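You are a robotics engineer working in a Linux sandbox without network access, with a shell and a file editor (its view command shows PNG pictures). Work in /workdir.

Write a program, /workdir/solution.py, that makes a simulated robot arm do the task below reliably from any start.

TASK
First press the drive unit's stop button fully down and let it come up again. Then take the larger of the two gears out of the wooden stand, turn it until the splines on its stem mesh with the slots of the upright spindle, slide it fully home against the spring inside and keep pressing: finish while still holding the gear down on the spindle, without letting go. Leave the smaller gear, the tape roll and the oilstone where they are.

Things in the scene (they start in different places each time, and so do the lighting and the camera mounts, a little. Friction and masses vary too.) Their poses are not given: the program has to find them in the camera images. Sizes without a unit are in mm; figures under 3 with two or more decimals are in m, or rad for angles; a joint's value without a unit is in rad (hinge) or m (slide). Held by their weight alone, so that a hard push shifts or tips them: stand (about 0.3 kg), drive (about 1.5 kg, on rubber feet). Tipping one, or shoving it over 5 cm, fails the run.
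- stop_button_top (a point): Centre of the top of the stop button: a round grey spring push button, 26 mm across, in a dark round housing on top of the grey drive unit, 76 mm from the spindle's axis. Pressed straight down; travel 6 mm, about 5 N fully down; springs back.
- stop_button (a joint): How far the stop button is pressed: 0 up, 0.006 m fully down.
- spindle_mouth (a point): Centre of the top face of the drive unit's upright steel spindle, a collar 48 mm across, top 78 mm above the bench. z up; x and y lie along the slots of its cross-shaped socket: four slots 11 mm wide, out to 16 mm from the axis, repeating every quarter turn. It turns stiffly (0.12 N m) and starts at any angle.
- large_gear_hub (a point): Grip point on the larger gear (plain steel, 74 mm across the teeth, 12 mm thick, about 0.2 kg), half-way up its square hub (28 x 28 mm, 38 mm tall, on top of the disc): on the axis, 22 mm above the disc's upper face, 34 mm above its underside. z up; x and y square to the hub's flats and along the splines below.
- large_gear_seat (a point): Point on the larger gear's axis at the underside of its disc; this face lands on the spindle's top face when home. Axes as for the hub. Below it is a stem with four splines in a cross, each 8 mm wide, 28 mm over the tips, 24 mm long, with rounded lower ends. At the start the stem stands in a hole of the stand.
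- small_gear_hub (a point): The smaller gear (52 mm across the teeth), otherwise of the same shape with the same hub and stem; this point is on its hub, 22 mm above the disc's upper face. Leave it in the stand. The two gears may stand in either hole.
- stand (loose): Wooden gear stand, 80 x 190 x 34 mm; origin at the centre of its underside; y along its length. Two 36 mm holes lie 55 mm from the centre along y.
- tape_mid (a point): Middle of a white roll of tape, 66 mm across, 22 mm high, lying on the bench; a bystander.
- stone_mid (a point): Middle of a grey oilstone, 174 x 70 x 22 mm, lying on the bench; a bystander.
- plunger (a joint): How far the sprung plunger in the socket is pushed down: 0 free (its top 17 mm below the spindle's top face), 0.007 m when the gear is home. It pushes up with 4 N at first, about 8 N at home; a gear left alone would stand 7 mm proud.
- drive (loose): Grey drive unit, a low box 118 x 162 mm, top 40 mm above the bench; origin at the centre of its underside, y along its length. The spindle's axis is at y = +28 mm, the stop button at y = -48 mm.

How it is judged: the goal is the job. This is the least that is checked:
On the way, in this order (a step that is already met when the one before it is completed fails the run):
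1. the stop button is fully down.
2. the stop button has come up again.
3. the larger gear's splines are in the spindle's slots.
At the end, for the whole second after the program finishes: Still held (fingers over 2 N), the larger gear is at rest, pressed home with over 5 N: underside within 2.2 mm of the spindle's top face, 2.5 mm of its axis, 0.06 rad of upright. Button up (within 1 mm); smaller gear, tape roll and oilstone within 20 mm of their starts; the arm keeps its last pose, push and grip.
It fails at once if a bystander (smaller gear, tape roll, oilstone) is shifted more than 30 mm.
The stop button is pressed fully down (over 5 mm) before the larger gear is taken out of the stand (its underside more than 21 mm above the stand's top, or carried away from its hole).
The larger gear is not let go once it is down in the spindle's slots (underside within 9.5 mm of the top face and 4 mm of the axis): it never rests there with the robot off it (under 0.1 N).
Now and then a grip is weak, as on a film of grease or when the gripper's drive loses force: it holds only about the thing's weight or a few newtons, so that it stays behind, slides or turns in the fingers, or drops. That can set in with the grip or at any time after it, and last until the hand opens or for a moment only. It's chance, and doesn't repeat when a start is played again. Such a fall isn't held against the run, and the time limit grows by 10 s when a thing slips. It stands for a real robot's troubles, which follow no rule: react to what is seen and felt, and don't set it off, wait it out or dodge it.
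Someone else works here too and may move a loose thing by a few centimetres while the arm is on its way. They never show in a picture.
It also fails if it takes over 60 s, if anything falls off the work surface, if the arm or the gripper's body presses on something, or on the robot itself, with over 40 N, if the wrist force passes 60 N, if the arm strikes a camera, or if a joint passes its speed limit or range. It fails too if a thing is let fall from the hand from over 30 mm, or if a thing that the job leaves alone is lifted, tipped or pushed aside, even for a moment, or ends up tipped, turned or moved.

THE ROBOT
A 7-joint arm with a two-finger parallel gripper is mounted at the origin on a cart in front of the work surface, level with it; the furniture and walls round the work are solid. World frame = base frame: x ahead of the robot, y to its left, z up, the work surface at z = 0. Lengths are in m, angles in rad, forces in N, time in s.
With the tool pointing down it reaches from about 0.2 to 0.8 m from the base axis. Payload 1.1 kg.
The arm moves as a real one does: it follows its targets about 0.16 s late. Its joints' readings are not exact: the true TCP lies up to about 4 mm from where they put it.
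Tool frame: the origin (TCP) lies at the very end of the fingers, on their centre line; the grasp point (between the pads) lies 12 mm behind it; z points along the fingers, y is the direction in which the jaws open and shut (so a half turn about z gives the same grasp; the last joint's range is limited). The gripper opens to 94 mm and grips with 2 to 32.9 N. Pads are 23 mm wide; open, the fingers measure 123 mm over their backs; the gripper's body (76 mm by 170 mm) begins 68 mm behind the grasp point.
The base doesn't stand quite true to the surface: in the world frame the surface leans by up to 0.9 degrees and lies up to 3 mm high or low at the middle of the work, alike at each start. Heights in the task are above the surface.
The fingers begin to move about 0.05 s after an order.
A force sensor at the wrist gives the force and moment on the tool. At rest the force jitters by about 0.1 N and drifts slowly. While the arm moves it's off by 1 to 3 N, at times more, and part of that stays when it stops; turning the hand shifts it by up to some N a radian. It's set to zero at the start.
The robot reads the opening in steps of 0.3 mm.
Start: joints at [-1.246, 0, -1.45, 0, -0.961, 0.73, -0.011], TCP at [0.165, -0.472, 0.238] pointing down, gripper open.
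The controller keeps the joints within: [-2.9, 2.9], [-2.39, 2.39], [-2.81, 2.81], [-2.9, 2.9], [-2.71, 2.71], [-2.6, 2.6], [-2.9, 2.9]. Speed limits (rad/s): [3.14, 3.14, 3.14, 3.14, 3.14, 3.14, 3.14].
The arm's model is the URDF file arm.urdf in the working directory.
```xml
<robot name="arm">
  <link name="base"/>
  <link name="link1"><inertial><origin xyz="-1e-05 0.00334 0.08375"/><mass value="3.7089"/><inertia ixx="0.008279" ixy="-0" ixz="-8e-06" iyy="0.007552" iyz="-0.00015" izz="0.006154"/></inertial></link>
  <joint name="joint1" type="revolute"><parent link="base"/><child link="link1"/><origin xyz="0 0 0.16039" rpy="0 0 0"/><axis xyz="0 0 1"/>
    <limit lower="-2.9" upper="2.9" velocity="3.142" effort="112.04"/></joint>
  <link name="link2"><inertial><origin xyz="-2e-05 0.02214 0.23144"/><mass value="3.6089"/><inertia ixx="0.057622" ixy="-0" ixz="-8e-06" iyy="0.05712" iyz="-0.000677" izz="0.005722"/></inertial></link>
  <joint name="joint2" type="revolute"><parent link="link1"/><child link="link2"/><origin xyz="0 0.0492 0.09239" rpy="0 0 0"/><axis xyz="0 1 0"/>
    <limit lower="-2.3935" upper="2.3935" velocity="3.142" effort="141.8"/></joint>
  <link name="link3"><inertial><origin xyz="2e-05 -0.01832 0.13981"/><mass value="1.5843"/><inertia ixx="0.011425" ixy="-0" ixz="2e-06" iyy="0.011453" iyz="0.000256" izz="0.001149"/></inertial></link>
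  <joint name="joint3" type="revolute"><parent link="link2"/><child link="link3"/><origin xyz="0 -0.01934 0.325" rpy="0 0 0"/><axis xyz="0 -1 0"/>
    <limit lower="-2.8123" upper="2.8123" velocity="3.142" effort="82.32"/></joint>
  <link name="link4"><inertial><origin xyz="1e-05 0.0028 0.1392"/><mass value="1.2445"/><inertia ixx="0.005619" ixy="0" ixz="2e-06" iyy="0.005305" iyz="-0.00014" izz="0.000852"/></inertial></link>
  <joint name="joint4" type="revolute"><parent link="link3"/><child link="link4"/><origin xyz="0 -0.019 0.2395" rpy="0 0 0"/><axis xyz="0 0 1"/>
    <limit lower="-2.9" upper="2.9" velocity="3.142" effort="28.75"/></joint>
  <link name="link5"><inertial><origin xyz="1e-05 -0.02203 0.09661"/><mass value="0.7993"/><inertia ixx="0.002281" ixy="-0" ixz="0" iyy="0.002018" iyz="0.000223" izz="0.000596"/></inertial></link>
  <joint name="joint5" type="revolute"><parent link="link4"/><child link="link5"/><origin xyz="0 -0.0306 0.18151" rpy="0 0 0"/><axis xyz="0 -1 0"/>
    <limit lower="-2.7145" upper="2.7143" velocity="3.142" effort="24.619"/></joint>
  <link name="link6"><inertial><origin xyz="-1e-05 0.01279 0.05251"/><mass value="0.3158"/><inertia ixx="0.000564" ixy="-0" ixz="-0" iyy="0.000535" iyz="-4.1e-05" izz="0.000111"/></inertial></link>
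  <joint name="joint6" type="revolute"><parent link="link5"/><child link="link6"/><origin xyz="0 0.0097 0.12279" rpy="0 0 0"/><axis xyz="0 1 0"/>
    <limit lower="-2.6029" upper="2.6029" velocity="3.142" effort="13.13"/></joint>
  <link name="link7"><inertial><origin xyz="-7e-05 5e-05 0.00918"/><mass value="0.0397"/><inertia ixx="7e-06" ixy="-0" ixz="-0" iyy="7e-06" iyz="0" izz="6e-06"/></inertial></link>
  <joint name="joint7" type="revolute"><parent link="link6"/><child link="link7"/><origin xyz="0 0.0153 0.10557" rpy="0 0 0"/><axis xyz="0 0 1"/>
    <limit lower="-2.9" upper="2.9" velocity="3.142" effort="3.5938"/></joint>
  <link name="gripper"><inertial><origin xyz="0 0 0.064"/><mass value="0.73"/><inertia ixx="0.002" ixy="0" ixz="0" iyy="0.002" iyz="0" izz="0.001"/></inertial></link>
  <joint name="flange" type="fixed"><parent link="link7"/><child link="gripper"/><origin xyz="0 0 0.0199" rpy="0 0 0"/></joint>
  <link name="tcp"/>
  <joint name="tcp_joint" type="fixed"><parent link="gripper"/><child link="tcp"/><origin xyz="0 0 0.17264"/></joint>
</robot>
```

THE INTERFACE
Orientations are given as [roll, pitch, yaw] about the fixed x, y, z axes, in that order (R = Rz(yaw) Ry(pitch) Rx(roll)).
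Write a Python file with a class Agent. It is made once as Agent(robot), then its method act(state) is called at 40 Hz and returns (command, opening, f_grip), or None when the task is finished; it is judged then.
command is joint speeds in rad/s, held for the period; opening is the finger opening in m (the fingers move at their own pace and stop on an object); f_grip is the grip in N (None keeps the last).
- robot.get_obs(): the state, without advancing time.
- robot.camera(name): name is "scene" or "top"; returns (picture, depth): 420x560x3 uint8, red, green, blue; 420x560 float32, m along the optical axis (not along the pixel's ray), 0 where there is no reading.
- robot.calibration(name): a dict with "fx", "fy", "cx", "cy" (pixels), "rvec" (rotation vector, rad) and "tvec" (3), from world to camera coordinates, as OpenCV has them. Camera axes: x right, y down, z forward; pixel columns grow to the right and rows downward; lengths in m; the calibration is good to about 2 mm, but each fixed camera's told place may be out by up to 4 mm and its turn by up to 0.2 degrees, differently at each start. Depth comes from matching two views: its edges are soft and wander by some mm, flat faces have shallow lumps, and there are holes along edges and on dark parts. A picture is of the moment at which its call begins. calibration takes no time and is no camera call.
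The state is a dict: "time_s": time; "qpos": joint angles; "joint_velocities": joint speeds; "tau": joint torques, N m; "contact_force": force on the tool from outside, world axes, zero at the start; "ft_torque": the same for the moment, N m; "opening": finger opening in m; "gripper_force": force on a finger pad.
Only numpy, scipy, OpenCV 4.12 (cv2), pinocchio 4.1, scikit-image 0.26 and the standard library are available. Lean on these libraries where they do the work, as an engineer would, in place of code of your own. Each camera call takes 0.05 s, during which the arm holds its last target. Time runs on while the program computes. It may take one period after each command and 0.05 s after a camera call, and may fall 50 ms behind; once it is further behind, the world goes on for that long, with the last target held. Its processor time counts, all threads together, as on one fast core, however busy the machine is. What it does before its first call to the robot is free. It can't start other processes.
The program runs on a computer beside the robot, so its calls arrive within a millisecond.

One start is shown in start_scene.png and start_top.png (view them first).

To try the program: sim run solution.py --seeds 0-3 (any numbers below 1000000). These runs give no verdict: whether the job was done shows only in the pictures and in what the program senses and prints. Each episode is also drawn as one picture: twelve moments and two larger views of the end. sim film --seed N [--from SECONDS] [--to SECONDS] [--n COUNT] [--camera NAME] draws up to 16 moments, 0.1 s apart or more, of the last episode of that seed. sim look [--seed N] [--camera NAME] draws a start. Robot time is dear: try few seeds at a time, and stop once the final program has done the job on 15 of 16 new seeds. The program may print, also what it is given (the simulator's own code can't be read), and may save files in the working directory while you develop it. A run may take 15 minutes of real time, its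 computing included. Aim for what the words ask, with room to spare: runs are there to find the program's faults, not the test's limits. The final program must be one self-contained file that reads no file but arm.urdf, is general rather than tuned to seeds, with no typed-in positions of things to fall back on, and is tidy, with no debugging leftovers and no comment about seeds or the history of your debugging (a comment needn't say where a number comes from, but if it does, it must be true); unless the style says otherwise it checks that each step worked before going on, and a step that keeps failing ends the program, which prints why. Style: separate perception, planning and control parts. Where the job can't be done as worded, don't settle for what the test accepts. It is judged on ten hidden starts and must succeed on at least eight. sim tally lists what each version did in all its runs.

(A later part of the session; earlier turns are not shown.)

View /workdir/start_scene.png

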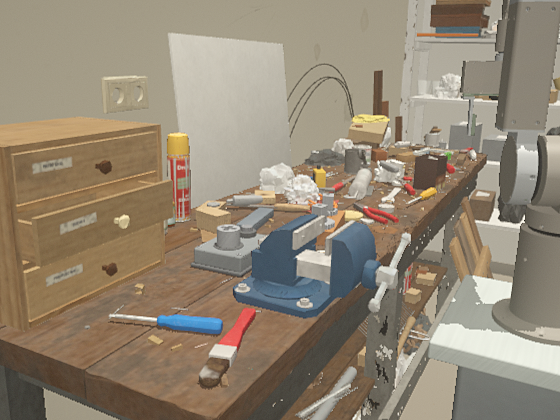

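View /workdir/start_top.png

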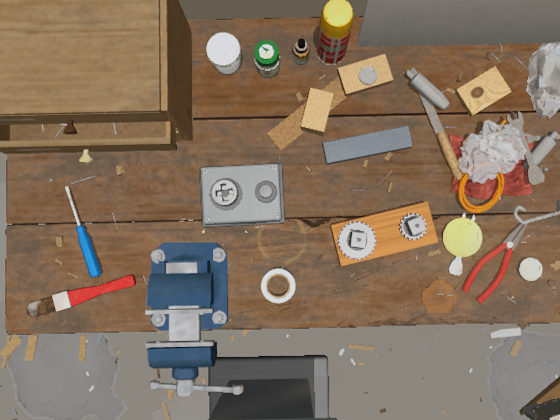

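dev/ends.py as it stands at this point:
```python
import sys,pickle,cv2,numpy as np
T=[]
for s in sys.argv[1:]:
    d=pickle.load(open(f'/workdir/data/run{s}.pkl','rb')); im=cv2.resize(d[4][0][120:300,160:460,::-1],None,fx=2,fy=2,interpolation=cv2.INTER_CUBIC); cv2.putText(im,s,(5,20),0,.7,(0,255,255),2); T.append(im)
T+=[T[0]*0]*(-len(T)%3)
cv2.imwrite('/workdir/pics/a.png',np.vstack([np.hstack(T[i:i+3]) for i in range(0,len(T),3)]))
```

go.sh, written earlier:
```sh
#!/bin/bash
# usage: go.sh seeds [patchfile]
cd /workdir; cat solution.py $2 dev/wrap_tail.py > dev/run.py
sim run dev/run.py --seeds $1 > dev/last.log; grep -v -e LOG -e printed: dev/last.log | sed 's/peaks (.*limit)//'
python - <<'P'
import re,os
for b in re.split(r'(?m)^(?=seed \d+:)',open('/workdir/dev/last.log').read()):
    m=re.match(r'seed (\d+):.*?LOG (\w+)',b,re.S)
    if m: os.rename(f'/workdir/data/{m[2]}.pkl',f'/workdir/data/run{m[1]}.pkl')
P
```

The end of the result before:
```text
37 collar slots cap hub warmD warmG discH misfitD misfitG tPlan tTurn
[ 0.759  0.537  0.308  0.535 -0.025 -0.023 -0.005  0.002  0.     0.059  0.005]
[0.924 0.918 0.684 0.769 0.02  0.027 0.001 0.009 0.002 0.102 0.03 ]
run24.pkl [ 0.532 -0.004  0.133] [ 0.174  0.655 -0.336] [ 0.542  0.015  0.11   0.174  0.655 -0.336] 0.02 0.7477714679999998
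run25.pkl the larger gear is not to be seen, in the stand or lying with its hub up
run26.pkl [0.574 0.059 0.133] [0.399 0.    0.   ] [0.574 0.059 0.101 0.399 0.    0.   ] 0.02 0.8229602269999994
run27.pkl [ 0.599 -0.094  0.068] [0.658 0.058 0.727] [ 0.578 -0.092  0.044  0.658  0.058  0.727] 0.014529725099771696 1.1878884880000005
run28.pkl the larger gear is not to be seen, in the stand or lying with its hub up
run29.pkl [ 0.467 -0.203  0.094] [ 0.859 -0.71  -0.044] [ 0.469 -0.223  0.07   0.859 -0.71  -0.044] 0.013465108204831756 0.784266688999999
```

```bash
cd /workdir; dev/go.sh 42-47 dev/drop.py | grep -v -e "button pressed" -e felt -e drawn; python dev/ends.py 42 43 44 45 46 47
```

View /workdir/pics/a.png

```text
seed 42: ran (41.9 s, 0.65 s of it while the program computed)
  : {'wrist_N': 16.83, 'joint_speed': 0.54}
    [21.6 s] gear lifted
    INJECT 2.86 [0.585 0.05  0.153]
    [23.4 s] fit_gear: the gear slipped out of the fingers; trying again
    [25.8 s] the gear has fallen and leans by 0.68 rad
    [31.8 s] gear lifted
    [39.3 s] splines in the slots
    [40.5 s] gear home, held down with 18 N
    END short 0.4 gh 0 F [-3.6  1.  18.3] grip 33 xy [1.6 0.6] shift [1.  5.2 2.1]
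seed 43: ran (33.68 s, 0.16 s of it while the program computed)
  : {'wrist_N': 18.12, 'joint_speed': 0.45}
    [21.7 s] gear lifted
    INJECT 2.26 [ 0.534 -0.082  0.153]
    [22.9 s] fit_gear: the gear slipped out of the fingers; trying again
    [26.1 s] fit_gear: the larger gear is not to be seen, in the stand or lying with its hub up; trying again
    [28.1 s] fit_gear: the larger gear is not to be seen, in the stand or lying with its hub up; trying again
    [30.2 s] fit_gear: the larger gear is not to be seen, in the stand or lying with its hub up; trying again
    [32.2 s] giving up: fit_gear failed 5 times, at last because the larger gear is not to be seen, in the stand or lying with its hub up
    END short 85.7 gh 2 F [-0.  -0.   0.2] grip 0 xy [-309.9 -119.9] shift [3.7 0.5 1.9]
seed 44: ran (33.79 s, 0.17 s of it while the program computed)
  : {'wrist_N': 18.3, 'joint_speed': 0.47}
    [21.6 s] gear lifted
    INJECT 2.09 [ 0.513 -0.168  0.151]
    [22.6 s] fit_gear: the gear slipped out of the fingers; trying again
    [25.9 s] fit_gear: the larger gear is not to be seen, in the stand or lying with its hub up; trying again
    [28.0 s] fit_gear: the larger gear is not to be seen, in the stand or lying with its hub up; trying again
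    [30.2 s] fit_gear: the larger gear is not to be seen, in the stand or lying with its hub up; trying again
    [32.3 s] giving up: fit_gear failed 5 times, at last because the larger gear is not to be seen, in the stand or lying with its hub up
    END short 85.7 gh 2 F [-0.3  0.1  0. ] grip 0 xy [-331.2 -221.3] shift [-1.7  4.3  1.9]
seed 45: ran (34.39 s, 1.44 s of it while the program computed)
  : {'wrist_N': 19.49, 'joint_speed': 0.57}
    [20.9 s] gear lifted
    INJECT 2.3 [ 0.55  -0.187  0.153]
    [22.1 s] fit_gear: the gear slipped out of the fingers; trying again
    [28.3 s] fit_gear: the fingers came down on something; trying again
    [30.2 s] the gear has fallen and leans by 0.85 rad
    [30.2 s] fit_gear: the hand cannot get at the gear's hub; trying again
    [31.6 s] the gear has fallen and leans by 0.86 rad
    [31.6 s] fit_gear: the hand cannot get at the gear's hub; trying again
    [32.5 s] the gear has fallen and leans by 0.85 rad
    [32.5 s] giving up: fit_gear failed 5 times, at last because the hand cannot get at the gear's hub
    END short 76.6 gh 9 F [0.8 0.3 0.2] grip 0 xy [-200.1 -125.8] shift [-2.8  5.4  1.9]
seed 46: ran (34.08 s, 0.75 s of it while the program computed)
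  : {'wrist_N': 19.5, 'joint_speed': 0.45}
    [21.3 s] gear lifted
    INJECT 2.49 [ 0.567 -0.027  0.153]
    [22.7 s] fit_gear: the gear slipped out of the fingers; trying again
    [26.0 s] fit_gear: the larger gear is not to be seen, in the stand or lying with its hub up; trying again
    [28.4 s] fit_gear: the larger gear is not to be seen, in the stand or lying with its hub up; trying again
    [30.4 s] fit_gear: the larger gear is not to be seen, in the stand or lying with its hub up; trying again
    [32.4 s] giving up: fit_gear failed 5 times, at last because the larger gear is not to be seen, in the stand or lying with its hub up
    END short 85.8 gh 2 F [-0.4 -0.1  0.4] grip 0 xy [-328.5 -127.4] shift [0.1 6.3 2.1]
seed 47: ran (33.42 s, 0.1 s of it while the program computed)
  : {'wrist_N': 18.22, 'joint_speed': 0.48}
    [21.3 s] gear lifted
    INJECT 2.01 [ 0.513 -0.183  0.15 ]
    [22.2 s] fit_gear: the gear slipped out of the fingers; trying again
    [25.6 s] fit_gear: the larger gear is not to be seen, in the stand or lying with its hub up; trying again
    [27.7 s] fit_gear: the larger gear is not to be seen, in the stand or lying with its hub up; trying again
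    [29.8 s] fit_gear: the larger gear is not to be seen, in the stand or lying with its hub up; trying again
    [31.9 s] giving up: fit_gear failed 5 times, at last because the larger gear is not to be seen, in the stand or lying with its hub up
    END short 85.7 gh 2 F [ 0.1  0.3 -0.3] grip 0 xy [-328.  -222.9] shift [-0.7 -0.1  1.8]
6 run
```

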